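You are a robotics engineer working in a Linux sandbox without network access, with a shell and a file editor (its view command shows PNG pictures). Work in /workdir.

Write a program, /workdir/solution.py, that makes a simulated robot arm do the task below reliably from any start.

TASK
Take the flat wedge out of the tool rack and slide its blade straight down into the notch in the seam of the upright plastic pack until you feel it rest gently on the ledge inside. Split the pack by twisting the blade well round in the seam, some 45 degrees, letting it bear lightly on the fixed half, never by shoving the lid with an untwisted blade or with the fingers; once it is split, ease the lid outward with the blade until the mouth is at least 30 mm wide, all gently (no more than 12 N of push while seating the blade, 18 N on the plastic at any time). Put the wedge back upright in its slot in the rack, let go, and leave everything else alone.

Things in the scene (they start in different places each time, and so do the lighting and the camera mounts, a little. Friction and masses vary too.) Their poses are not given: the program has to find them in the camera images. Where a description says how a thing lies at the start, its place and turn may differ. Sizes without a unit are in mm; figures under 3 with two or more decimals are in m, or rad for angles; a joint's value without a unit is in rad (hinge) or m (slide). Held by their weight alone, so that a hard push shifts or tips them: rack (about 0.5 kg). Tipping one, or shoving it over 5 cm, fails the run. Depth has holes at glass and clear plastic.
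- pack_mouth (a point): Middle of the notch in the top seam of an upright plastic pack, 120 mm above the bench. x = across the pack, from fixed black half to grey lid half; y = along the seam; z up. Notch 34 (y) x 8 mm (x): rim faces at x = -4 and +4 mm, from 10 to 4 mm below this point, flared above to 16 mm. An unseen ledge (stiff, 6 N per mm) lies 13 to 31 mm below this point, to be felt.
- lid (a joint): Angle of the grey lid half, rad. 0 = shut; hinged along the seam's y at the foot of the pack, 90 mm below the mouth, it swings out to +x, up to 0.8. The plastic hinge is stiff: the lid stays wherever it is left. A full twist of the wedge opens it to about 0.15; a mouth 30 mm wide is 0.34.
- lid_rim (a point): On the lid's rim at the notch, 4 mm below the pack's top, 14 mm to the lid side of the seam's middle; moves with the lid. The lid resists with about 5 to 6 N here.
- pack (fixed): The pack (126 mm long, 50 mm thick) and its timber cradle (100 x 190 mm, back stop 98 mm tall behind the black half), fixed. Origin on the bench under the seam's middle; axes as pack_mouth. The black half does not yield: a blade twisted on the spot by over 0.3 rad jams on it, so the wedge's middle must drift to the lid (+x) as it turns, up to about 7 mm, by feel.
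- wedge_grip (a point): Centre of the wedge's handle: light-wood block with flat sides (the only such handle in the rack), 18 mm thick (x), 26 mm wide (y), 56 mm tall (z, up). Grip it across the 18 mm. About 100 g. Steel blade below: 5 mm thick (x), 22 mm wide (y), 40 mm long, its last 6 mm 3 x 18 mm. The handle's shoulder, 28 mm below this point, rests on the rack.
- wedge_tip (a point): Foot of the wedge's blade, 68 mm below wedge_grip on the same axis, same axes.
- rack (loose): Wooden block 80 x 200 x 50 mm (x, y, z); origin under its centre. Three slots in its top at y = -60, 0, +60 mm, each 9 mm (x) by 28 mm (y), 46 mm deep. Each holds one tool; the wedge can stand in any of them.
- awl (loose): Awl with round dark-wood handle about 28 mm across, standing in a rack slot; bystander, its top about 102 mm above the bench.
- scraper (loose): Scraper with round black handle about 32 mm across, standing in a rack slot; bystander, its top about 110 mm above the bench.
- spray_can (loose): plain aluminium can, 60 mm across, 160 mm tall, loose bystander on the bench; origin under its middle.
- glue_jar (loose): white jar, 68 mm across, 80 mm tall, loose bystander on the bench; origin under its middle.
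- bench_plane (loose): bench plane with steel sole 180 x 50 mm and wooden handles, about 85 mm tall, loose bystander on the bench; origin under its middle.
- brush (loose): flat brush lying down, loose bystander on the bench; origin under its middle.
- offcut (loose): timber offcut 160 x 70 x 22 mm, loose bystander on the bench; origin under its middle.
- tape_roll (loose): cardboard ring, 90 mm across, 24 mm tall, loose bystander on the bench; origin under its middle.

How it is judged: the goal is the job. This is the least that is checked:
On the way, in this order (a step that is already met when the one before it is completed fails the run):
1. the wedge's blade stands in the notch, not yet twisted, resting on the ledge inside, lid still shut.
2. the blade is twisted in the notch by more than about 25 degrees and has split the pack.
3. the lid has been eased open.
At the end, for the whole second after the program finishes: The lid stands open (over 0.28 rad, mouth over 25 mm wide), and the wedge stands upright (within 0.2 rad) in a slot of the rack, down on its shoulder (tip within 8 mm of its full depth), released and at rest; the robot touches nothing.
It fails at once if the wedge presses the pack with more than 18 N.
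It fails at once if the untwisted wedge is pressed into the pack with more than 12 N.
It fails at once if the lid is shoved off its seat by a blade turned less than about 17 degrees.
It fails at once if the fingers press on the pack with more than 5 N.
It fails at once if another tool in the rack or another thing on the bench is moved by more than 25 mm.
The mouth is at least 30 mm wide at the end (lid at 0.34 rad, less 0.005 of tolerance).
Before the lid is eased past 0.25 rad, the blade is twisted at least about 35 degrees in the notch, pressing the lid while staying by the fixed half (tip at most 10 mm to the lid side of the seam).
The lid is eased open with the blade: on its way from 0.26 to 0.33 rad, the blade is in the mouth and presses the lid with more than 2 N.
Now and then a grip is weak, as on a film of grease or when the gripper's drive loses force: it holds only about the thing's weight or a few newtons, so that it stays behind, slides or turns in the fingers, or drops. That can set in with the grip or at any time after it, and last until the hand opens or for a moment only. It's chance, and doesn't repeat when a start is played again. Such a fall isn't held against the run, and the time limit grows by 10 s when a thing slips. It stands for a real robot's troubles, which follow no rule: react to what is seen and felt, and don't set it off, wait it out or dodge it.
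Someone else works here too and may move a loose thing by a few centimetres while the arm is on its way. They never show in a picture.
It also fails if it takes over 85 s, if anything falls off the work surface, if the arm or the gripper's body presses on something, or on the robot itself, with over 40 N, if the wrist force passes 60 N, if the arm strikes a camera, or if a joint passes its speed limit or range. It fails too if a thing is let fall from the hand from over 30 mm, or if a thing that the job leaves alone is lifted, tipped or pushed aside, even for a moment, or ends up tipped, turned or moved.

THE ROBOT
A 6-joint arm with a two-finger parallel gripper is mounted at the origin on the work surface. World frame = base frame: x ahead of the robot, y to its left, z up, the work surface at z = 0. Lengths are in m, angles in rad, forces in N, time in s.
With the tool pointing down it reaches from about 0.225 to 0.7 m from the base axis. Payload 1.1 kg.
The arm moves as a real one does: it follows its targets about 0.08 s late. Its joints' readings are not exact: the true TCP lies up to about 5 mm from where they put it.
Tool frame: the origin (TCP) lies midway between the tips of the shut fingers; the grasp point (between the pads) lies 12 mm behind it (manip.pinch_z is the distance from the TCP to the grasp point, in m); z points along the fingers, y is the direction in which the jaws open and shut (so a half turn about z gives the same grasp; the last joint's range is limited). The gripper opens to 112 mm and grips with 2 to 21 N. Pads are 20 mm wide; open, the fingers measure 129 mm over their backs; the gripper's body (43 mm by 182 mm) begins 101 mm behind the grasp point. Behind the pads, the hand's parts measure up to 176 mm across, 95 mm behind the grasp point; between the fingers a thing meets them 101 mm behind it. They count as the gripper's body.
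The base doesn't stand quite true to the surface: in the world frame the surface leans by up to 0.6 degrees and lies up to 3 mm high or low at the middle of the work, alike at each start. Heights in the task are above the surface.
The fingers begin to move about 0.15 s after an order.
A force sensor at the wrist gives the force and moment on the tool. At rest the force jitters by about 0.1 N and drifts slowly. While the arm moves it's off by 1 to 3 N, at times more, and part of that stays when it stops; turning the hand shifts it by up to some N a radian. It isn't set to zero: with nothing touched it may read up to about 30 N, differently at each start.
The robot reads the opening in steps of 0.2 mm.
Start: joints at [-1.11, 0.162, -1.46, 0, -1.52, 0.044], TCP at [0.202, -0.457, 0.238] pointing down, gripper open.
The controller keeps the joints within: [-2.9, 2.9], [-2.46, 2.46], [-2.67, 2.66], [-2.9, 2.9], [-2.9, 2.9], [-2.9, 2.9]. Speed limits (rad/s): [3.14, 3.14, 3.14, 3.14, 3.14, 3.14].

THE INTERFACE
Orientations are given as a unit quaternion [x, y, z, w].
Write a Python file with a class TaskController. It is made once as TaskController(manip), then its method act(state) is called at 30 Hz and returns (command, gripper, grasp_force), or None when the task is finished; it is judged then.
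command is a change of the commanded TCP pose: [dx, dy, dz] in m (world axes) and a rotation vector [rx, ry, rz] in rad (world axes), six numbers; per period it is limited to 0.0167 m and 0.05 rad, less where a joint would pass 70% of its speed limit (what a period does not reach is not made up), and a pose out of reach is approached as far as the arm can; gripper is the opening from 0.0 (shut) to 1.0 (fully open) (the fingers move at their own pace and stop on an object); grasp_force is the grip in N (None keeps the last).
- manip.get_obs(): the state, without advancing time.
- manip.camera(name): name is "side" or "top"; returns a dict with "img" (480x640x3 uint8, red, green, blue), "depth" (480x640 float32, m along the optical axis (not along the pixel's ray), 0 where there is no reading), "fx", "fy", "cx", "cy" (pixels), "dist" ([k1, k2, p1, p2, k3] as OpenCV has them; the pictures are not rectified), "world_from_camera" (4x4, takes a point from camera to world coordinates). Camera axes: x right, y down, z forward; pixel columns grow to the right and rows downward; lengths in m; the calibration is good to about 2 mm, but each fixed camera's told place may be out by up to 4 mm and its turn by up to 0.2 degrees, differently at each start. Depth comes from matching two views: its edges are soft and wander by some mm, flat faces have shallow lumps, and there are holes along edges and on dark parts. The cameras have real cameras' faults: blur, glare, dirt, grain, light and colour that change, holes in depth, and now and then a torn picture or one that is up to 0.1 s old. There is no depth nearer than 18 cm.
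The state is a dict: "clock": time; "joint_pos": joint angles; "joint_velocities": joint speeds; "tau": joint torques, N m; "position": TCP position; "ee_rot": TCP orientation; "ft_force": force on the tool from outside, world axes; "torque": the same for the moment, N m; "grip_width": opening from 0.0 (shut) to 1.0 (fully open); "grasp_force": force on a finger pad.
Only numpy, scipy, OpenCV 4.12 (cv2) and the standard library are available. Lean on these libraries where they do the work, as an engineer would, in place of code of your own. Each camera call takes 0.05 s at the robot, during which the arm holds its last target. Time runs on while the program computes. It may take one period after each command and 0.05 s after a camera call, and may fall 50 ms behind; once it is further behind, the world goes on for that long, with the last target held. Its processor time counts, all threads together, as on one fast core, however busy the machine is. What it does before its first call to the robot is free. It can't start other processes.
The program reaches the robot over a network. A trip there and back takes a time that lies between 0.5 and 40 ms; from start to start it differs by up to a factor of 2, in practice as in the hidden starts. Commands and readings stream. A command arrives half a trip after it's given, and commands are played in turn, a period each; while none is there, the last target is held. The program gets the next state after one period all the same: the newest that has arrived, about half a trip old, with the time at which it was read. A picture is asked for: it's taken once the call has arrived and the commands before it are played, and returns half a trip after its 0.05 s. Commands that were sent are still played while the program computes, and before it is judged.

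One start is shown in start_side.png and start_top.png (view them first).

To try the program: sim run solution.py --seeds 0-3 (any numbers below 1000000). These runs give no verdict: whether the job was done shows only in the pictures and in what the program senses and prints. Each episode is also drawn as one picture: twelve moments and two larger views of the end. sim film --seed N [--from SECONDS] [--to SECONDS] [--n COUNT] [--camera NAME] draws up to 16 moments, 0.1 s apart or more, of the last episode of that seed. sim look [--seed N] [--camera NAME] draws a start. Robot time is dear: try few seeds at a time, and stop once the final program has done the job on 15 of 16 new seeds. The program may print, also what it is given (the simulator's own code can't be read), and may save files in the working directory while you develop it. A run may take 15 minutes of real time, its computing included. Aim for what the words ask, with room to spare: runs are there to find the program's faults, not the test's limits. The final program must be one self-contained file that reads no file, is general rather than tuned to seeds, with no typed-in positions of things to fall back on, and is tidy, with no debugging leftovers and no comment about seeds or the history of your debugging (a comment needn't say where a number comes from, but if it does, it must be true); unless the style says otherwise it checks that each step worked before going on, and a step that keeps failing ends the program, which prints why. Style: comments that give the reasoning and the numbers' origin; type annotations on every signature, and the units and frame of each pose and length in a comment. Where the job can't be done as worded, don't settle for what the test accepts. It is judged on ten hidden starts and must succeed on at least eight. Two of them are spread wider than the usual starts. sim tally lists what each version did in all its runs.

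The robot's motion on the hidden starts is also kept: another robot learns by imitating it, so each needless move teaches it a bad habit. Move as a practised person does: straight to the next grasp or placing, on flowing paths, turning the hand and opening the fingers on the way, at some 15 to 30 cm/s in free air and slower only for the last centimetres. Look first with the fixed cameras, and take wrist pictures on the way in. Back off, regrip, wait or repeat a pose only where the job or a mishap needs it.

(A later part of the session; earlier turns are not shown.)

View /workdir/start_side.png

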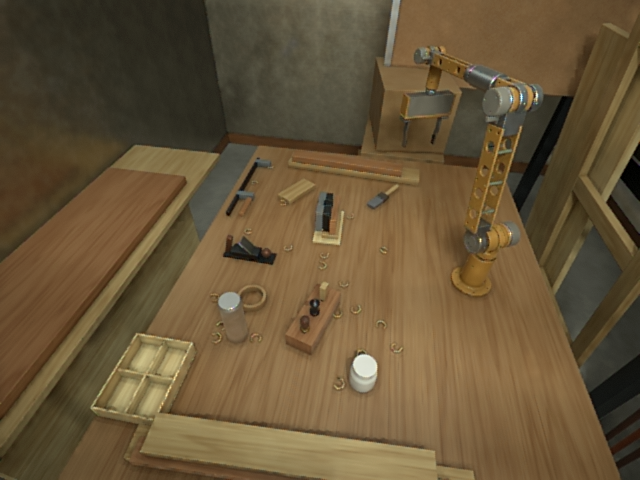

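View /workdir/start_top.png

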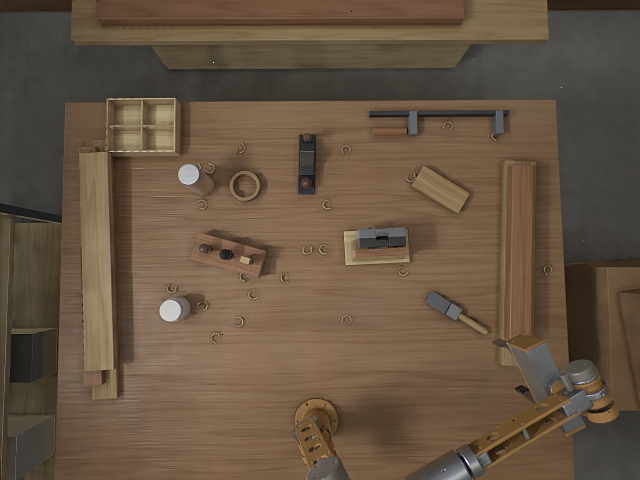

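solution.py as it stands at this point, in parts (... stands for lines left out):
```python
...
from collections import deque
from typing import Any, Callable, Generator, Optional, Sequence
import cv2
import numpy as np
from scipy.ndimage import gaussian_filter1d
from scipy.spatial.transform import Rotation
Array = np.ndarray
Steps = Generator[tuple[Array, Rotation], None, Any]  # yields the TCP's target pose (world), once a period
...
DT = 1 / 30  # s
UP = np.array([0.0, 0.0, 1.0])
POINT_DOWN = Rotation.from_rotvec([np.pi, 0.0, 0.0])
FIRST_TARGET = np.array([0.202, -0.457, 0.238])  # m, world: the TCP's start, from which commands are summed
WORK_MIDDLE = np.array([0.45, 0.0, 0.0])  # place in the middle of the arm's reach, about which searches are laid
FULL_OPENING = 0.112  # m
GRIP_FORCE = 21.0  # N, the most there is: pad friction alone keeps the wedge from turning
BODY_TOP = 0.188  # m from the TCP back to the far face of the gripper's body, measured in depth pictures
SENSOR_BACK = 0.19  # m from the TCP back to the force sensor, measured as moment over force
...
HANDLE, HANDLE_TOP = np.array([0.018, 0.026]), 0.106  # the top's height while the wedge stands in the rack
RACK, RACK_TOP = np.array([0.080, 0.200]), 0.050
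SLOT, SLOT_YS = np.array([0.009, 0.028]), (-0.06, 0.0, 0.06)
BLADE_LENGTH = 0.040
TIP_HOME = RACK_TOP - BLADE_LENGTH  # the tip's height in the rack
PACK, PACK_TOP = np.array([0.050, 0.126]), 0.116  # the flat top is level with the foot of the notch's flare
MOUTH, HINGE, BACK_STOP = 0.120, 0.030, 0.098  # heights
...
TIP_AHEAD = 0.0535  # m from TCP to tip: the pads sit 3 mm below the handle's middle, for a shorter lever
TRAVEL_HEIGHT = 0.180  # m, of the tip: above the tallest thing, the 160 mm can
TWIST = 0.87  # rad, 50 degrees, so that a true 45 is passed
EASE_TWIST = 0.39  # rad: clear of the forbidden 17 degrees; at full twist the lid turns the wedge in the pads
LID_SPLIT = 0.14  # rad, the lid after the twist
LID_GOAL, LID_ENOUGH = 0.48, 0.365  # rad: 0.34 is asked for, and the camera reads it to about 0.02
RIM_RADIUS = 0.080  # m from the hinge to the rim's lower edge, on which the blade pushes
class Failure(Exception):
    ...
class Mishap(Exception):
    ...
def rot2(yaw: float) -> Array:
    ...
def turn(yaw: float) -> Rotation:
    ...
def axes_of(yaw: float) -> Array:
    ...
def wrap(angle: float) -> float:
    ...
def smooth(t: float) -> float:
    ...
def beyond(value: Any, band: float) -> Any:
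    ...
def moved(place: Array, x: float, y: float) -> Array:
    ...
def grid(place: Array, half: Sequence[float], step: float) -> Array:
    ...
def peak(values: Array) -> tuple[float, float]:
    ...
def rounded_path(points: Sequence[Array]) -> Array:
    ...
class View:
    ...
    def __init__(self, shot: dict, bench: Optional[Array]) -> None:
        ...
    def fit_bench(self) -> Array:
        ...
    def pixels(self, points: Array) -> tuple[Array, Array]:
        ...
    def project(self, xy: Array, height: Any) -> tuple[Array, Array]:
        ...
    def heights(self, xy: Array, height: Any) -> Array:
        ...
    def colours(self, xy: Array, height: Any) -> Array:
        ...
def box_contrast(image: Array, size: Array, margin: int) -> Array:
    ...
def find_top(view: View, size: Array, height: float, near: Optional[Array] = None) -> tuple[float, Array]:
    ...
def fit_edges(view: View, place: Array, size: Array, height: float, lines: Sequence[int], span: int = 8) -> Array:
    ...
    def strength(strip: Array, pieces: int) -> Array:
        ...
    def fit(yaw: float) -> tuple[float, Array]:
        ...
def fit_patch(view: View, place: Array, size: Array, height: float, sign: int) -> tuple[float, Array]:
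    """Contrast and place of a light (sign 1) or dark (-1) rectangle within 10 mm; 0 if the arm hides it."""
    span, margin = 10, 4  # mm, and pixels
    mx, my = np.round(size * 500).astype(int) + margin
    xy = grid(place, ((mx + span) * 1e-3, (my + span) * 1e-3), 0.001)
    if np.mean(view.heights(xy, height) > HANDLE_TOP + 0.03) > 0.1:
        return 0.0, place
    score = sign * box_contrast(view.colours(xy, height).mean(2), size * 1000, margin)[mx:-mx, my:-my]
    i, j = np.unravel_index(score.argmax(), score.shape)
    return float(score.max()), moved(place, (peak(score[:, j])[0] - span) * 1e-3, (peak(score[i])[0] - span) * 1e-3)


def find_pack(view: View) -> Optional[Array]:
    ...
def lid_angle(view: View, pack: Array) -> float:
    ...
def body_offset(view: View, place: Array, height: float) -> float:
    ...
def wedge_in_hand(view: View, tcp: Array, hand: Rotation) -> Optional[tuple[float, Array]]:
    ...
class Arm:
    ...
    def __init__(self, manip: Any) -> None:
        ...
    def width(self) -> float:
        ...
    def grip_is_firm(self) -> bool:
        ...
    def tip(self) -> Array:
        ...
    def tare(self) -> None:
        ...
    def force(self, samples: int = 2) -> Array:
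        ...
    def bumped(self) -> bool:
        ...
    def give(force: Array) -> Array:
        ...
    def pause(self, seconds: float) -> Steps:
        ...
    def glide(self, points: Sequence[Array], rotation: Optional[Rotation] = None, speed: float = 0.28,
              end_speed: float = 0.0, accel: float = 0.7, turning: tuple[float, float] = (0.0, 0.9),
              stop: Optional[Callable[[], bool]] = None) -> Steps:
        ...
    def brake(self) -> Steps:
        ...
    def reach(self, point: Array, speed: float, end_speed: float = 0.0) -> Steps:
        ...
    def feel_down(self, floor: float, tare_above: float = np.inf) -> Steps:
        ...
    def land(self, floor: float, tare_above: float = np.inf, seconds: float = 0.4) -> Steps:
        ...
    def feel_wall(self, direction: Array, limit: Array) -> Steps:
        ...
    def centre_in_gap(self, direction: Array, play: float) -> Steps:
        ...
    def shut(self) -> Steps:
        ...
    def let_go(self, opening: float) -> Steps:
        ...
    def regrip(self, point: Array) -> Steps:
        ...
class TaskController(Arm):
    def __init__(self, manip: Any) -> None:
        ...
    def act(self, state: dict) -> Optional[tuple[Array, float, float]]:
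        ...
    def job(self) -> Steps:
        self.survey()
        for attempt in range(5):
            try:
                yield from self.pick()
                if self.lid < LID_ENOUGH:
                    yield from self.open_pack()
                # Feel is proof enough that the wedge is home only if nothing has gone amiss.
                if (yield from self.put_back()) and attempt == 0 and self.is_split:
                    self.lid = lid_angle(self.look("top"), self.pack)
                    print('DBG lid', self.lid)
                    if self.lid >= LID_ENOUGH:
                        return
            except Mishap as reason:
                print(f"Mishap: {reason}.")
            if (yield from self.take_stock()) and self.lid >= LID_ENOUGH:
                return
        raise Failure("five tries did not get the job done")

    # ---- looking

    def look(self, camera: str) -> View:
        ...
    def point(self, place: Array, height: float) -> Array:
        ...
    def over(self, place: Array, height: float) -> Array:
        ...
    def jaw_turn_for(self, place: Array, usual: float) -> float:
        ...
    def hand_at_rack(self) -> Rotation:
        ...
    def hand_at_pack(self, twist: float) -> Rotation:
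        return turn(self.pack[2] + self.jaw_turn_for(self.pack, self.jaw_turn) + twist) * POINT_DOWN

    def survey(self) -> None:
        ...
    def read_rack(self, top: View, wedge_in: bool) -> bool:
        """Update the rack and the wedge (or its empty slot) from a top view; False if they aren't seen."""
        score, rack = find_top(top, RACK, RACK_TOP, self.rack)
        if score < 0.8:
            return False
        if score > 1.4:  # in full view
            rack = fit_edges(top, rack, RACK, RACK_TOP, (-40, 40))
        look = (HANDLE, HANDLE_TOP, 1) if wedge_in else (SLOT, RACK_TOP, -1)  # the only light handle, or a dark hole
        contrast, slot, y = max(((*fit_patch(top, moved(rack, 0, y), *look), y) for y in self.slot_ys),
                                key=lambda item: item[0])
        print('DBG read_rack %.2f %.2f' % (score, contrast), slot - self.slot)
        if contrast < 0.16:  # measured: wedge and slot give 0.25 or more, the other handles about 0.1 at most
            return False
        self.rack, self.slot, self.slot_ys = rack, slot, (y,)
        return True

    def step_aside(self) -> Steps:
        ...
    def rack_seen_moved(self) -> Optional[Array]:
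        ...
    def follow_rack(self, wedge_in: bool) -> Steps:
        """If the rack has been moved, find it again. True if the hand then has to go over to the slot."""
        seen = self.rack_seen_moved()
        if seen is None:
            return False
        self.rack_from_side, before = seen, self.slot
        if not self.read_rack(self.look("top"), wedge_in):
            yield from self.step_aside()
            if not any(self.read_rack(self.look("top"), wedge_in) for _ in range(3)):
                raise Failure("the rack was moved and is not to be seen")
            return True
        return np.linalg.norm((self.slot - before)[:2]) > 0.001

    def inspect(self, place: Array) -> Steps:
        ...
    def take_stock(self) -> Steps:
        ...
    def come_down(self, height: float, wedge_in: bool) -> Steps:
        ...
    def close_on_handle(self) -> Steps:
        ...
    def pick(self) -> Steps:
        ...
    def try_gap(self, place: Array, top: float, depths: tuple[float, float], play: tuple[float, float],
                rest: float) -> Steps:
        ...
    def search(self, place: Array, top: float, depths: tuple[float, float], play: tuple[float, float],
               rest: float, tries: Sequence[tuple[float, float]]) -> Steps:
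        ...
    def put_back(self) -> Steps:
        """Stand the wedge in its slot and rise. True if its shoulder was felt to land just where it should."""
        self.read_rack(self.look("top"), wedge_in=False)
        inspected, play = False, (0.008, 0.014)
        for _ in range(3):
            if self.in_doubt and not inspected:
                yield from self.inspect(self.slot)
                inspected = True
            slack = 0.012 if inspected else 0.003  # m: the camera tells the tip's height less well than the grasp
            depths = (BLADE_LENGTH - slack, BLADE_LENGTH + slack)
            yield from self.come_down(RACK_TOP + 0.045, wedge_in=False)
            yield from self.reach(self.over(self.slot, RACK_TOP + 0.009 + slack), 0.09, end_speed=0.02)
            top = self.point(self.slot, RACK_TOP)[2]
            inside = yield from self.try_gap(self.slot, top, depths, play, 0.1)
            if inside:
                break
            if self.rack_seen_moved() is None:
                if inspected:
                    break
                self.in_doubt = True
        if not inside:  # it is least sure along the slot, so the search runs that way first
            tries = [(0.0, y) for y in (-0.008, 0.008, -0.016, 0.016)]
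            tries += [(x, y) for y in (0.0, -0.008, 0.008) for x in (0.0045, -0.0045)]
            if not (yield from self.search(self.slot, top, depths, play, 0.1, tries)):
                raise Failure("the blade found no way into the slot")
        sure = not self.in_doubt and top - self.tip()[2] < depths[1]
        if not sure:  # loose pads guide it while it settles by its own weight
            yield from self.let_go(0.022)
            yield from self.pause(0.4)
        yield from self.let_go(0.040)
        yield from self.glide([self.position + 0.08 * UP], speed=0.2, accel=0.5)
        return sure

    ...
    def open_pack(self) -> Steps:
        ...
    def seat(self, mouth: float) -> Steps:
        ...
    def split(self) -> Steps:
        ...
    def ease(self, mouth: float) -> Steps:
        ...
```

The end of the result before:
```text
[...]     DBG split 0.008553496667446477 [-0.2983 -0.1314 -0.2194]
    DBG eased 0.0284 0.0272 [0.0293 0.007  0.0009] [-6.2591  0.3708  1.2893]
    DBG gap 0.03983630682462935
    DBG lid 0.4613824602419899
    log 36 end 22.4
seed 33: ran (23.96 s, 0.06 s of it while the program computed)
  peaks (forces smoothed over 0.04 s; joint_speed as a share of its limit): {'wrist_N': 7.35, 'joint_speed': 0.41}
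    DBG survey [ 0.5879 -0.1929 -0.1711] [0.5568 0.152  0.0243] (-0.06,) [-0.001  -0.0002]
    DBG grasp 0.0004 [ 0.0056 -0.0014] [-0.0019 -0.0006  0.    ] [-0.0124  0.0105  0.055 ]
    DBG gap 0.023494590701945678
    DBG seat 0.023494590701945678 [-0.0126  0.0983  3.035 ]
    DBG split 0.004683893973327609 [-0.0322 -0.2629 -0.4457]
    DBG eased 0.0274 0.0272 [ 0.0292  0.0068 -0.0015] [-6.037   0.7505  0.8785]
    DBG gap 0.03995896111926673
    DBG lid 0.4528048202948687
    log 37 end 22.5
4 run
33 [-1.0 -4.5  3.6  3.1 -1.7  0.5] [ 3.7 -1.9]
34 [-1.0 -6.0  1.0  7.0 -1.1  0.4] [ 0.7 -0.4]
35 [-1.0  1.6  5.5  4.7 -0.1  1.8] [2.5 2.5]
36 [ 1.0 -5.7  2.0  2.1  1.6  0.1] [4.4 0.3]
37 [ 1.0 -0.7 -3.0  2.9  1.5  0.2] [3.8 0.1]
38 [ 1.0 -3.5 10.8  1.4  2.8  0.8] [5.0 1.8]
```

```bash
cd /workdir; python3 - <<'E'
import re
s=open('solution.py').read()
def rep(a,b,n=1):
    global s
    assert s.count(a)==n,(a,s.count(a))
    s=s.replace(a,b)
s=re.sub(r"^ *print\('DBG.*\n","",s,flags=re.M)
rep('''within 10 mm; 0 if the arm hides it."""''','''within 10 mm; 0 if hidden or further off."""''')
rep("    return float(score.max()), moved(place, (peak(score[:, j])","    if max(abs(i - span), abs(j - span)) == span:\n        return 0.0, place\n    return float(score.max()), moved(place, (peak(score[:, j])")
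rep("""            rack = fit_edges(top, rack, RACK, RACK_TOP, (-40, 40))
""","""            rack = fit_edges(top, rack, RACK, RACK_TOP, (-40, 40))
        elif np.linalg.norm((rack - self.rack)[:2]) < 0.018:  # partly hidden, it can't be told more closely
            rack = self.rack
""")
rep("        self.rack_from_side, before = seen, self.slot\n","        before = self.slot\n        self.rack, self.rack_from_side = self.rack + seen - self.rack_from_side, seen\n")
rep("""        self.read_rack(self.look("top"), wedge_in=False)
""","""        before = self.rack
        if self.read_rack(self.look("top"), wedge_in=False) and np.linalg.norm((self.rack - before)[:2]) > 0.008:
            self.rack_from_side = self.rack_from_side + self.rack - before
""")
rep("""        return turn(self.pack[2] + self.jaw_turn_for(self.pack, self.jaw_turn) + twist) * POINT_DOWN""",
"""        \"\"\"The blade is alike both ways round, so the hand takes the shorter turn from the rack.\"\"\"
        nearer = self.jaw_turn * np.copysign(1.0, np.cos(self.pack[2] - self.slot[2]))
        return turn(self.pack[2] + self.jaw_turn_for(self.pack, nearer) + twist) * POINT_DOWN""")
rep("""                    if self.lid >= LID_ENOUGH:
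                        return
""","""                    if self.lid >= LID_ENOUGH:
                        break
""")
rep("""                return
        raise Failure("five tries did not get the job done")
""","""                break
        else:
            raise Failure("five tries did not get the job done")
        print(f"Done at try {attempt + 1}: the lid stands at {self.lid:.2f} rad and the wedge is in the rack.")
""")
open('solution.py','w').write(s)
E
sed -n '1,/^class Arm/p' solution.py; awk 'length>120{print FILENAME": "FNR}' solution.py
```

```bash
cd /workdir; sleep 1; sed -n '/^class TaskController/,/def come_down/p' solution.py
```

```text
"""Split a plastic pack with a wedge taken from a tool rack, and put the wedge back.

The fixed cameras place the things to within some millimetres; the rest is done by feel.

Units are m, rad, N and s. Points and forces are in the world frame unless a comment names another.
A "place" is (x, y, yaw) of a thing's frame on the bench, as the top camera has it.
A "height" is measured up from the bench, which is not quite the plane z = 0.
"""
from collections import deque
from typing import Any, Callable, Generator, Optional, Sequence

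import cv2
import numpy as np
from scipy.ndimage import gaussian_filter1d
from scipy.spatial.transform import Rotation

Array = np.ndarray
Steps = Generator[tuple[Array, Rotation], None, Any]  # yields the TCP's target pose (world), once a period

# The robot, from its description.
DT = 1 / 30  # s
UP = np.array([0.0, 0.0, 1.0])
POINT_DOWN = Rotation.from_rotvec([np.pi, 0.0, 0.0])
FIRST_TARGET = np.array([0.202, -0.457, 0.238])  # m, world: the TCP's start, from which commands are summed
WORK_MIDDLE = np.array([0.45, 0.0, 0.0])  # place in the middle of the arm's reach, about which searches are laid
FULL_OPENING = 0.112  # m
GRIP_FORCE = 21.0  # N, the most there is: pad friction alone keeps the wedge from turning
BODY_TOP = 0.188  # m from the TCP back to the far face of the gripper's body, measured in depth pictures
SENSOR_BACK = 0.19  # m from the TCP back to the force sensor, measured as moment over force

# The things, from their descriptions. Sizes are (x, y) in each thing's own frame, m; heights are in m.
HANDLE, HANDLE_TOP = np.array([0.018, 0.026]), 0.106  # the top's height while the wedge stands in the rack
RACK, RACK_TOP = np.array([0.080, 0.200]), 0.050
SLOT, SLOT_YS = np.array([0.009, 0.028]), (-0.06, 0.0, 0.06)
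BLADE_LENGTH = 0.040
TIP_HOME = RACK_TOP - BLADE_LENGTH  # the tip's height in the rack
PACK, PACK_TOP = np.array([0.050, 0.126]), 0.116  # the flat top is level with the foot of the notch's flare
MOUTH, HINGE, BACK_STOP = 0.120, 0.030, 0.098  # heights

# The plan.
TIP_AHEAD = 0.0535  # m from TCP to tip: the pads sit 3 mm below the handle's middle, for a shorter lever
TRAVEL_HEIGHT = 0.180  # m, of the tip: above the tallest thing, the 160 mm can
TWIST = 0.87  # rad, 50 degrees, so that a true 45 is passed
EASE_TWIST = 0.39  # rad: clear of the forbidden 17 degrees; at full twist the lid turns the wedge in the pads
LID_SPLIT = 0.14  # rad, the lid after the twist
LID_GOAL, LID_ENOUGH = 0.48, 0.365  # rad: 0.34 is asked for, and the camera reads it to about 0.02
RIM_RADIUS = 0.080  # m from the hinge to the rim's lower edge, on which the blade pushes


class Failure(Exception):
    """The job can't go on."""


class Mishap(Exception):
    """The wedge is not in the fingers, so it has to be looked for."""


# ---------------------------------------------------------------- geometry

def rot2(yaw: float) -> Array:
    return np.array([[np.cos(yaw), -np.sin(yaw)], [np.sin(yaw), np.cos(yaw)]])


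def turn(yaw: float) -> Rotation:
    return Rotation.from_rotvec(yaw * UP)


def axes_of(yaw: float) -> Array:
    """The x and y axes (rows, world) of a level frame turned by yaw."""
    return turn(yaw).as_matrix().T[:2]


def wrap(angle: float) -> float:
    return (angle + np.pi) % (2 * np.pi) - np.pi


def smooth(t: float) -> float:
    """An S-curve from 0 to 1 as t goes from 0 to 1."""
    t = min(max(t, 0.0), 1.0)
    return t * t * (3 - 2 * t)


def beyond(value: Any, band: float) -> Any:
    """What is left of value outside a dead band."""
    return value - np.clip(value, -band, band)


def moved(place: Array, x: float, y: float) -> Array:
    """The place shifted by (x, y), m in its own frame."""
    return np.r_[place[:2] + rot2(place[2]) @ [x, y], place[2]]


def grid(place: Array, half: Sequence[float], step: float) -> Array:
    """World (x, y) of a grid about a place; rows run along its x, out to +-half, m."""
    a, b = (np.arange(-round(h / step), round(h / step) + 1) * step for h in half)
    return np.stack(np.meshgrid(a, b, indexing="ij"), -1) @ rot2(place[2]).T + place[:2]


def peak(values: Array) -> tuple[float, float]:
    """The fractional index of the greatest value, by a parabola, and that value."""
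    i = int(np.clip(np.argmax(values), 1, len(values) - 2))
    a, b, c = values[i - 1:i + 2]
    return i + float(np.clip(0.5 * (a - c) / min(a - 2 * b + c, -1e-9), -1, 1)), float(b)


def rounded_path(points: Sequence[Array]) -> Array:
    """Evenly spaced points (m, world) along a polyline whose corners are rounded over up to 50 mm."""
    parts = [points[0][None]]
    t = np.linspace(0, 1, 150)[:, None]
    for a, b, c in zip(points, points[1:], points[2:]):
        ends = [b + (p - b) * min(0.5, 0.05 / max(np.linalg.norm(p - b), 1e-9)) for p in (a, c)]
        parts.append((1 - t) ** 2 * ends[0] + 2 * t * (1 - t) * b + t ** 2 * ends[1])
    path = np.vstack(parts + [points[-1][None]])
    length = np.r_[0, np.cumsum(np.linalg.norm(np.diff(path, axis=0), axis=1))]
    even = np.linspace(0, length[-1], max(int(length[-1] / 0.002), 100))
    return np.stack([np.interp(even, length, axis) for axis in path.T], 1)


# ---------------------------------------------------------------- sight

class View:
    """One picture, sampled at points given by world (x, y) and height."""

    def __init__(self, shot: dict, bench: Optional[Array]) -> None:
        self.image, self.depth = shot["img"], shot["depth"]
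        self.axes, self.eye = shot["world_from_camera"][:3, :3], shot["world_from_camera"][:3, 3]
        self.lens = np.array([shot["fx"], shot["fy"]]), np.array([shot["cx"], shot["cy"]])
        self.bench = np.zeros(3) if bench is None else bench  # the plane z = bench . (x, y, 1), m
        if bench is None:
            self.bench = self.fit_bench()

    def fit_bench(self) -> Array:
        """Heights are taken from the bench as this camera sees it, which cancels most of its error."""
        xy = grid(WORK_MIDDLE, (0.25, 0.4), 0.008)
        z = self.heights(xy, 0.0).ravel()
        terms = np.c_[xy.reshape(-1, 2), np.ones(z.size)]
        plane = np.zeros(3)
        for band in (0.025, 0.012, 0.007, 0.006):  # m, narrowing to twice the depth noise
            near = np.abs(z - terms @ plane) < band
            plane = np.linalg.lstsq(terms[near], z[near], rcond=None)[0]
        return plane

    def pixels(self, points: Array) -> tuple[Array, Array]:
        """The pixels of points (m, world), and their depths in m. Both cameras report zero distortion."""
        local = (points - self.eye) @ self.axes
        return (local[..., :2] / local[..., 2:] * self.lens[0] + self.lens[1]).astype(np.float32), local[..., 2]

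    def project(self, xy: Array, height: Any) -> tuple[Array, Array]:
        z = xy @ self.bench[:2] + self.bench[2] + height
        return self.pixels(np.concatenate([xy, z[..., None]], -1))

    def heights(self, xy: Array, height: Any) -> Array:
        """The height of what is seen on the ray through each point; NaN where there is no reading."""
        pixels, expected = self.project(xy, height)
        depth = cv2.remap(self.depth, pixels, None, cv2.INTER_NEAREST)
        eye_height = self.eye[2] - self.eye[:2] @ self.bench[:2] - self.bench[2]
        return np.where(depth > 0, eye_height + (height - eye_height) * depth / expected, np.nan)

    def colours(self, xy: Array, height: Any) -> Array:
        """Log colours, so that contrasts don't depend on the light's strength."""
        patch = cv2.remap(self.image, self.project(xy, height)[0], None, cv2.INTER_LINEAR)
        return np.log(patch.astype(np.float32) + 8)


def box_contrast(image: Array, size: Array, margin: int) -> Array:
    """The mean within a box (rows, columns) about each pixel, less the mean in a ring round that box."""
    inner = tuple(int(round(s)) | 1 for s in size[::-1])
    outer = tuple(k + 2 * margin for k in inner)
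    inside, both = (cv2.boxFilter(image, -1, k, normalize=False, borderType=cv2.BORDER_CONSTANT)
                    for k in (inner, outer))
    return inside / np.prod(inner) - (both - inside) / (np.prod(outer) - np.prod(inner))


def find_top(view: View, size: Array, height: float, near: Optional[Array] = None) -> tuple[float, Array]:
    """Score (2 at best) and place of a level rectangle with lower ground round it, anywhere or near a place.

    Holes and taller things, the arm among them, count neither for nor against.
    """
    if near is None:
        near, reach, step, turns = WORK_MIDDLE, 0.48, 0.004, np.radians(np.arange(-90, 90, 7.5))
    else:
        reach, step, turns = 0.19, 0.003, np.linspace(-0.36, 0.36, 13)
    seen = view.heights(grid(np.r_[near[:2], 0.0], (reach, reach), step), height)
    evidence = (np.abs(seen - height) < 0.014).astype(np.float32) - (seen < height - 0.014)
    mid = (len(evidence) - 1) / 2
    found = []
    for yaw in near[2] + turns:
        turned = cv2.warpAffine(evidence, cv2.getRotationMatrix2D((mid, mid), -np.degrees(yaw), 1), evidence.shape)
        _, score, _, (j, i) = cv2.minMaxLoc(box_contrast(turned, size / step, round(0.016 / step)))
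        found.append((score, moved(np.r_[near[:2], yaw], (i - mid) * step, (j - mid) * step)))
    return max(found, key=lambda item: item[0])


def fit_edges(view: View, place: Array, size: Array, height: float, lines: Sequence[int], span: int = 8) -> Array:
    """Refine a rectangle's place by up to span mm on its colour edges, which are truer than the depth's.

    lines are the x (mm, its own frame) of its lengthwise edges. Patches have one pixel to the mm.
    """
    hx, hy = np.round(size * 500).astype(int)
    pad = span + 6
    shifts = np.arange(-span, span + 1)

    def strength(strip: Array, pieces: int) -> Array:
        # The root keeps one strong stray edge, such as a shadow's, from outvoting the rest.
        profiles = np.stack([part.mean(1) for part in np.array_split(strip, pieces, 1)], 1)
        return np.sqrt(np.linalg.norm(gaussian_filter1d(profiles, 1.5, axis=0, order=1), axis=2)).mean(1)

    def fit(yaw: float) -> tuple[float, Array]:
        trial = np.r_[place[:2], yaw]
        patch = view.colours(grid(trial, ((hx + pad) * 1e-3, (hy + pad) * 1e-3), 0.001), height)
        patch = 3 * patch - 2 * patch.mean(2, keepdims=True)  # hue counts thrice, as shadows hardly change it
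        across = strength(patch[:, pad + 4:-pad - 4], 4)
        along = strength(patch[pad + 4:-pad - 4].transpose(1, 0, 2), 2)
        x, score_x = peak(sum(across[hx + pad + line + shifts] for line in lines))
        y, score_y = peak(along[pad + shifts] + along[pad + 2 * hy + shifts])
        return score_x + score_y / 2, moved(trial, (x - span) * 1e-3, (y - span) * 1e-3)

    yaws = place[2] + np.linspace(-0.08, 0.08, 9)
    index = peak(np.array([fit(yaw)[0] for yaw in yaws]))[0]
    return fit(float(np.interp(index, np.arange(len(yaws)), yaws)))[1]


def fit_patch(view: View, place: Array, size: Array, height: float, sign: int) -> tuple[float, Array]:
    """Contrast and place of a light (sign 1) or dark (-1) rectangle within 10 mm; 0 if hidden or further off."""
    span, margin = 10, 4  # mm, and pixels
    mx, my = np.round(size * 500).astype(int) + margin
    xy = grid(place, ((mx + span) * 1e-3, (my + span) * 1e-3), 0.001)
    if np.mean(view.heights(xy, height) > HANDLE_TOP + 0.03) > 0.1:
        return 0.0, place
    score = sign * box_contrast(view.colours(xy, height).mean(2), size * 1000, margin)[mx:-mx, my:-my]
    i, j = np.unravel_index(score.argmax(), score.shape)
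    if max(abs(i - span), abs(j - span)) == span:
        return 0.0, place
    return float(score.max()), moved(place, (peak(score[:, j])[0] - span) * 1e-3, (peak(score[i])[0] - span) * 1e-3)


def find_pack(view: View) -> Optional[Array]:
    score, place = find_top(view, PACK, PACK_TOP)
    if score < 1.0:
        return None
    # The back stop, 40 mm from the seam, marks the fixed half's side.
    behind, ahead = (np.mean(np.abs(view.heights(grid(moved(place, x, 0), (0.004, 0.05), 0.002), BACK_STOP)
                                    - BACK_STOP) < 0.015) for x in (-0.04, 0.04))
    if ahead > behind:
        place[2] = wrap(place[2] + np.pi)
    return fit_edges(view, place, PACK, PACK_TOP, (-25, 0, 25))


def lid_angle(view: View, pack: Array) -> float:
    """The angle at which the lid's top best fits the depth, with a drop beyond its outer edge."""
    # Points in the shut pack's frame (m): on the lid's top and past it, on both sides of the notch.
    angle, across, along = np.meshgrid(np.arange(0.0, 0.8, 0.01), np.arange(0.004, 0.041, 0.003),
                                       np.r_[-0.055:-0.02:0.004, 0.022:0.056:0.004], indexing="ij")
    x = across * np.cos(angle) + (PACK_TOP - HINGE) * np.sin(angle)
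    height = HINGE + (PACK_TOP - HINGE) * np.cos(angle) - across * np.sin(angle)
    xy = np.stack([x, along], -1) @ rot2(pack[2]).T + pack[:2]
    error = view.heights(xy.reshape(len(x), -1, 2), height.reshape(len(x), -1)).reshape(x.shape) - height
    evidence = (np.abs(error) < 0.01) * 1.0 - (error < -0.025)
    return 0.01 * peak(gaussian_filter1d(np.where(across < 0.026, evidence, -evidence).mean((1, 2)), 1.5))[0]


def body_offset(view: View, place: Array, height: float) -> float:
    """How far (m, up to 12 mm) along its y the gripper's body is seen off a place; its long sides lie along x."""
    xy = grid(place, (0.085, 0.040), 0.001)
    clear = cv2.dilate((view.heights(xy, height) > height + 0.025).astype(np.uint8), np.ones((9, 9), np.uint8)) == 0
    clear[50:121] = False  # the wrist hides the middle, and the forearm may hide more
    edges = gaussian_filter1d(gaussian_filter1d(view.colours(xy, height), 1.5, axis=1, order=1), 3, axis=0)
    strength = (np.sqrt(np.linalg.norm(edges, axis=2)) * clear).sum(0) / (clear.sum(0) + 15)
    shifts = 40 + np.arange(-12, 13)
    return (peak(strength[shifts - 22] + strength[shifts + 22])[0] - 12) * 1e-3  # the body is 43 mm thick


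def wedge_in_hand(view: View, tcp: Array, hand: Rotation) -> Optional[tuple[float, Array]]:
    """Fit the held wedge's outline in depth, its broad face being toward the camera. tcp is in m, world.

    Returns its turn about the tool's y and its tip (m, tool frame), or None if it isn't made out.
    """
    step, mid = 0.002, 55  # an image of the tool's z (rows) and x (columns), centred on the TCP
    z, x = (np.mgrid[:2 * mid + 1, :2 * mid + 1] - mid) * step
    pixels, expected = view.pixels(tcp + np.stack([x, 0 * x, z], -1) @ hand.as_matrix().T)
    behind = cv2.remap(view.depth, pixels, None, cv2.INTER_NEAREST) - expected
    seen = (behind > -0.3) & (behind < 0.03)  # hand or wedge, as against holes and the bench
    # The hand, above the handle, tells how far the camera is out sideways.
    upper = seen & (z > -0.09) & (z < -0.055) & (np.abs(x) < 0.035)
    bias = float(x[upper].mean()) if upper.sum() > 60 else 0.0
    evidence = np.where(seen, 1.0, -1.0).astype(np.float32)
    # The fingers hide part of it, and so does the gripper's body, with the holes along its edge.
    evidence[seen & (np.abs(x - bias) < 0.012) & (z < 0.004)] = 0.0
    evidence[cv2.dilate((seen & (behind < -0.05)).astype(np.uint8), np.ones((9, 9), np.uint8)) > 0] = 0.0
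    # Handle and blade, 56 + 40 mm long and 26 and 22 mm wide, in a rim of 6 mm.
    outline = np.full((54, 19), -1.0, np.float32)
    outline[3:31, 3:16] = outline[31:51, 4:15] = 1.0
    found = []
    for tilt in np.arange(-1.1, 1.11, 0.03):
        back = cv2.getRotationMatrix2D((mid, mid), -np.degrees(tilt), 1)
        upright = cv2.warpAffine(evidence, back, evidence.shape)[mid - 35:mid + 53, mid - 21:mid + 22]
        _, score, _, (j, i) = cv2.minMaxLoc(cv2.matchTemplate(upright, outline, cv2.TM_CCORR))
        tip = Rotation.from_rotvec([0.0, tilt, 0.0]).apply(np.array([j - 12, 0, i + 16.5]) * step)
        found.append((score / outline.size, float(tilt), tip - [bias, 0.0, 0.0]))
    score, tilt, tip = max(found, key=lambda item: item[0])
    return (tilt, tip) if score > 0.2 else None  # measured: 0.35 to 0.6


# ---------------------------------------------------------------- the arm

class Arm:
solution.py: 890
```

```text
class TaskController(Arm):
    def __init__(self, manip: Any) -> None:
        super().__init__(manip)
        self.benches: dict[str, Array] = {}  # each camera's bench plane
        self.eyes: dict[str, Array] = {}  # each camera's position, m, world
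        self.pack, self.rack = np.zeros(3), np.zeros(3)  # places
        self.rack_from_side = np.zeros(3)  # the rack's place as the side camera has it
        self.slot = np.zeros(3)  # the place of the wedge in the rack, or of its empty slot
        self.slot_ys: Sequence[float] = SLOT_YS  # m, rack frame: the slots that may be the wedge's
        self.shift = np.zeros(2)  # m, world: the top camera's likely error in (x, y)
        self.reach_error = np.zeros(2)  # m, outward from the base and across: the error felt at the grasp
        self.jaw_turn = -np.pi / 2  # the tool's yaw less the rack's, at the grasp
        self.lid, self.is_split = 0.0, False
        self.in_doubt = False  # whether the wedge may have shifted in the pads since it left the rack
        self.steps = self.job()

    def act(self, state: dict) -> Optional[tuple[Array, float, float]]:
        if not self.state:
            x_axis = Rotation.from_quat(state["ee_rot"]).apply([1.0, 0.0, 0.0])
            self.rotation = turn(np.arctan2(x_axis[1], x_axis[0])) * POINT_DOWN
        self.state = state
        self.wrenches.append(np.r_[state["ft_force"], state["torque"]])
        if self.holding and not self.grip_is_firm():
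            self.slipped = self.in_doubt = True
        try:
            if self.holding and self.width() < 0.012:
                self.holding = False
                position, rotation = self.steps.throw(Mishap("the wedge left the fingers"))
            else:
                position, rotation = next(self.steps)
        except StopIteration:
            return None
        except Failure as reason:
            print(f"Stopped: {reason}.")
            return None
        # Kept inside the interface's limits, so that the target summed here stays the controller's.
        step, spin = position - self.position, (rotation * self.rotation.inv()).as_rotvec()
        step *= min(1.0, 0.016 / max(np.linalg.norm(step), 1e-9))
        spin *= min(1.0, 0.049 / max(np.linalg.norm(spin), 1e-9))
        self.position, self.rotation = self.position + step, Rotation.from_rotvec(spin) * self.rotation
        self.velocity = step / DT
        return np.r_[step, spin], self.opening / FULL_OPENING, GRIP_FORCE

    def job(self) -> Steps:
        self.survey()
        for attempt in range(5):
            try:
                yield from self.pick()
                if self.lid < LID_ENOUGH:
                    yield from self.open_pack()
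                # Feel is proof enough that the wedge is home only if nothing has gone amiss.
                if (yield from self.put_back()) and attempt == 0 and self.is_split:
                    self.lid = lid_angle(self.look("top"), self.pack)
                    if self.lid >= LID_ENOUGH:
                        break
            except Mishap as reason:
                print(f"Mishap: {reason}.")
            if (yield from self.take_stock()) and self.lid >= LID_ENOUGH:
                break
        else:
            raise Failure("five tries did not get the job done")
        print(f"Done at try {attempt + 1}: the lid stands at {self.lid:.2f} rad and the wedge is in the rack.")

    # ---- looking

    def look(self, camera: str) -> View:
        view = View(self.manip.camera(camera), self.benches.get(camera))
        self.benches[camera], self.eyes[camera] = view.bench, view.eye
        return view

    def point(self, place: Array, height: float) -> Array:
        """The point (m, world, as the arm reckons) at a height over a place.

        The error felt at the grasp is mostly the arm's own: probing the notch showed it to turn with the base.
        """
        xy = place[:2] + self.shift + rot2(np.arctan2(place[1], place[0])) @ self.reach_error
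        bench = (self.benches["top"] + self.benches["side"]) / 2
        return np.r_[xy, bench @ np.r_[place[:2], 1.0] + height]

    def over(self, place: Array, height: float) -> Array:
        """The TCP's point (m, world) that puts the upright wedge's tip at a height over a place."""
        return self.point(place, height) - self.hand_at_rack().apply(self.tip_in_hand)

    def jaw_turn_for(self, place: Array, usual: float) -> float:
        """usual, or half a turn from it if the last joint would be left too near its limit to twist."""
        last_joint = wrap(np.arctan2(place[1], place[0]) - place[2] - usual)
        return usual if -1.7 < last_joint < 2.7 else -usual

    def hand_at_rack(self) -> Rotation:
        """The hand leans to stand a turned wedge upright, but by 0.7 rad at most, to clear the other tools."""
        lean = Rotation.from_rotvec([0.0, -np.clip(self.tilt, -0.7, 0.7), 0.0])
        return turn(self.slot[2] + self.jaw_turn) * POINT_DOWN * lean

    def hand_at_pack(self, twist: float) -> Rotation:
        """The blade is alike both ways round, so the hand takes the shorter turn from the rack."""
        nearer = self.jaw_turn * np.copysign(1.0, np.cos(self.pack[2] - self.slot[2]))
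        return turn(self.pack[2] + self.jaw_turn_for(self.pack, nearer) + twist) * POINT_DOWN

    def survey(self) -> None:
        for _ in range(4):  # a picture may be torn
            self.benches = {}
            top, side = self.look("top"), self.look("side")
            pack = find_pack(top)
            self.rack = find_top(top, RACK, RACK_TOP)[1]
            if pack is not None and self.read_rack(top, wedge_in=True):
                break
        else:
            raise Failure("the pack, or the wedge in its rack, is not to be seen")
        self.pack = pack
        self.rack_from_side = find_top(side, RACK, RACK_TOP, self.rack)[1]
        self.jaw_turn = self.jaw_turn_for(self.slot, self.jaw_turn)
        # The cameras err independently, so the truth is likeliest about half way between them. That holds
        # across the side camera's line of sight; along it, that camera was measured to be of no help.
        apart = fit_edges(side, pack, PACK, PACK_TOP, (-25, 0, 25), span=14) - pack
        sideways = side.axes[:2, 0]
        self.shift = np.clip(0.45 * apart[:2] @ sideways, -0.005, 0.005) * sideways

    def read_rack(self, top: View, wedge_in: bool) -> bool:
        """Update the rack and the wedge (or its empty slot) from a top view; False if they aren't seen."""
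        score, rack = find_top(top, RACK, RACK_TOP, self.rack)
        if score < 0.8:
            return False
        if score > 1.4:  # in full view
            rack = fit_edges(top, rack, RACK, RACK_TOP, (-40, 40))
        elif np.linalg.norm((rack - self.rack)[:2]) < 0.018:  # partly hidden, it can't be told more closely
            rack = self.rack
        look = (HANDLE, HANDLE_TOP, 1) if wedge_in else (SLOT, RACK_TOP, -1)  # the only light handle, or a dark hole
        contrast, slot, y = max(((*fit_patch(top, moved(rack, 0, y), *look), y) for y in self.slot_ys),
                                key=lambda item: item[0])
        if contrast < 0.16:  # measured: wedge and slot give 0.25 or more, the other handles about 0.1 at most
            return False
        self.rack, self.slot, self.slot_ys = rack, slot, (y,)
        return True

    def step_aside(self) -> Steps:
        """Rise and swing to the rack's outer side, so that the top camera sees rack and pack."""
        high = self.over(self.slot, TRAVEL_HEIGHT)
        aside = turn(np.copysign(0.36, self.rack[1] - self.pack[1])).apply(high)
        yield from self.brake()
        yield from self.glide([np.r_[self.position[:2], high[2]], aside], self.hand_at_rack(), turning=(0.4, 1.0))
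        yield from self.pause(0.2)

    def rack_seen_moved(self) -> Optional[Array]:
        """The rack's new place in the side camera, if someone has moved it.

        The hand hides the rack from above, so the side camera checks; it repeats to about 7 mm.
        """
        score, seen = find_top(self.look("side"), RACK, RACK_TOP, self.rack_from_side)
        change = seen - self.rack_from_side
        return seen if score > 0.8 and (np.linalg.norm(change[:2]) > 0.012 or abs(change[2]) > 0.15) else None

    def follow_rack(self, wedge_in: bool) -> Steps:
        """If the rack has been moved, find it again. True if the hand then has to go over to the slot."""
        seen = self.rack_seen_moved()
        if seen is None:
            return False
        before = self.slot
        self.rack, self.rack_from_side = self.rack + seen - self.rack_from_side, seen
        if not self.read_rack(self.look("top"), wedge_in):
            yield from self.step_aside()
            if not any(self.read_rack(self.look("top"), wedge_in) for _ in range(3)):
                raise Failure("the rack was moved and is not to be seen")
            return True
        return np.linalg.norm((self.slot - before)[:2]) > 0.001

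    def inspect(self, place: Array) -> Steps:
        """Show the held wedge to the side camera, high over a place, and note how it lies in the pads."""
        high = self.point(place, TRAVEL_HEIGHT + TIP_AHEAD + 0.025)
        sight = self.eyes["side"] - high
        # Of the two yaws that point the jaws at the camera, the one nearer the middle of the last joint's range.
        radial = np.arctan2(high[1], high[0])
        yaw = radial + wrap(2 * (np.arctan2(sight[1], sight[0]) + np.pi / 2 - radial)) / 2
        yield from self.glide([np.r_[self.position[:2], high[2]], high], turn(yaw) * POINT_DOWN, turning=(0.25, 1.0))
        yield from self.pause(0.3)
        for _ in range(3):
            seen = wedge_in_hand(self.look("side"), self.state["position"], self.rotation)
            if seen is not None:
                self.tilt, self.tip_in_hand = seen
                return

    def take_stock(self) -> Steps:
        """After a mishap, see how lid and wedge stand. True if the wedge is right down in the rack."""
        yield from self.let_go(0.046)
        yield from self.step_aside()
        for _ in range(3):
            top = self.look("top")
            if self.read_rack(top, wedge_in=True):
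                break
        else:
            raise Failure("the wedge is no longer in the fingers, nor standing in the rack")
        self.lid = lid_angle(top, self.pack)
        self.rack_from_side = find_top(self.look("side"), RACK, RACK_TOP, self.rack)[1]
        # A wedge that is stuck part way stands too high, or leans so that its top is off the slot.
        height = np.nanmedian(top.heights(grid(self.slot, (0.003, 0.006), 0.001), HANDLE_TOP))
        off = np.linalg.norm((self.slot - moved(self.rack, 0, self.slot_ys[0]))[:2])
        return off < 0.009 and not height > HANDLE_TOP + 0.005

    # ---- at the rack

    def come_down(self, height: float, wedge_in: bool) -> Steps:
```

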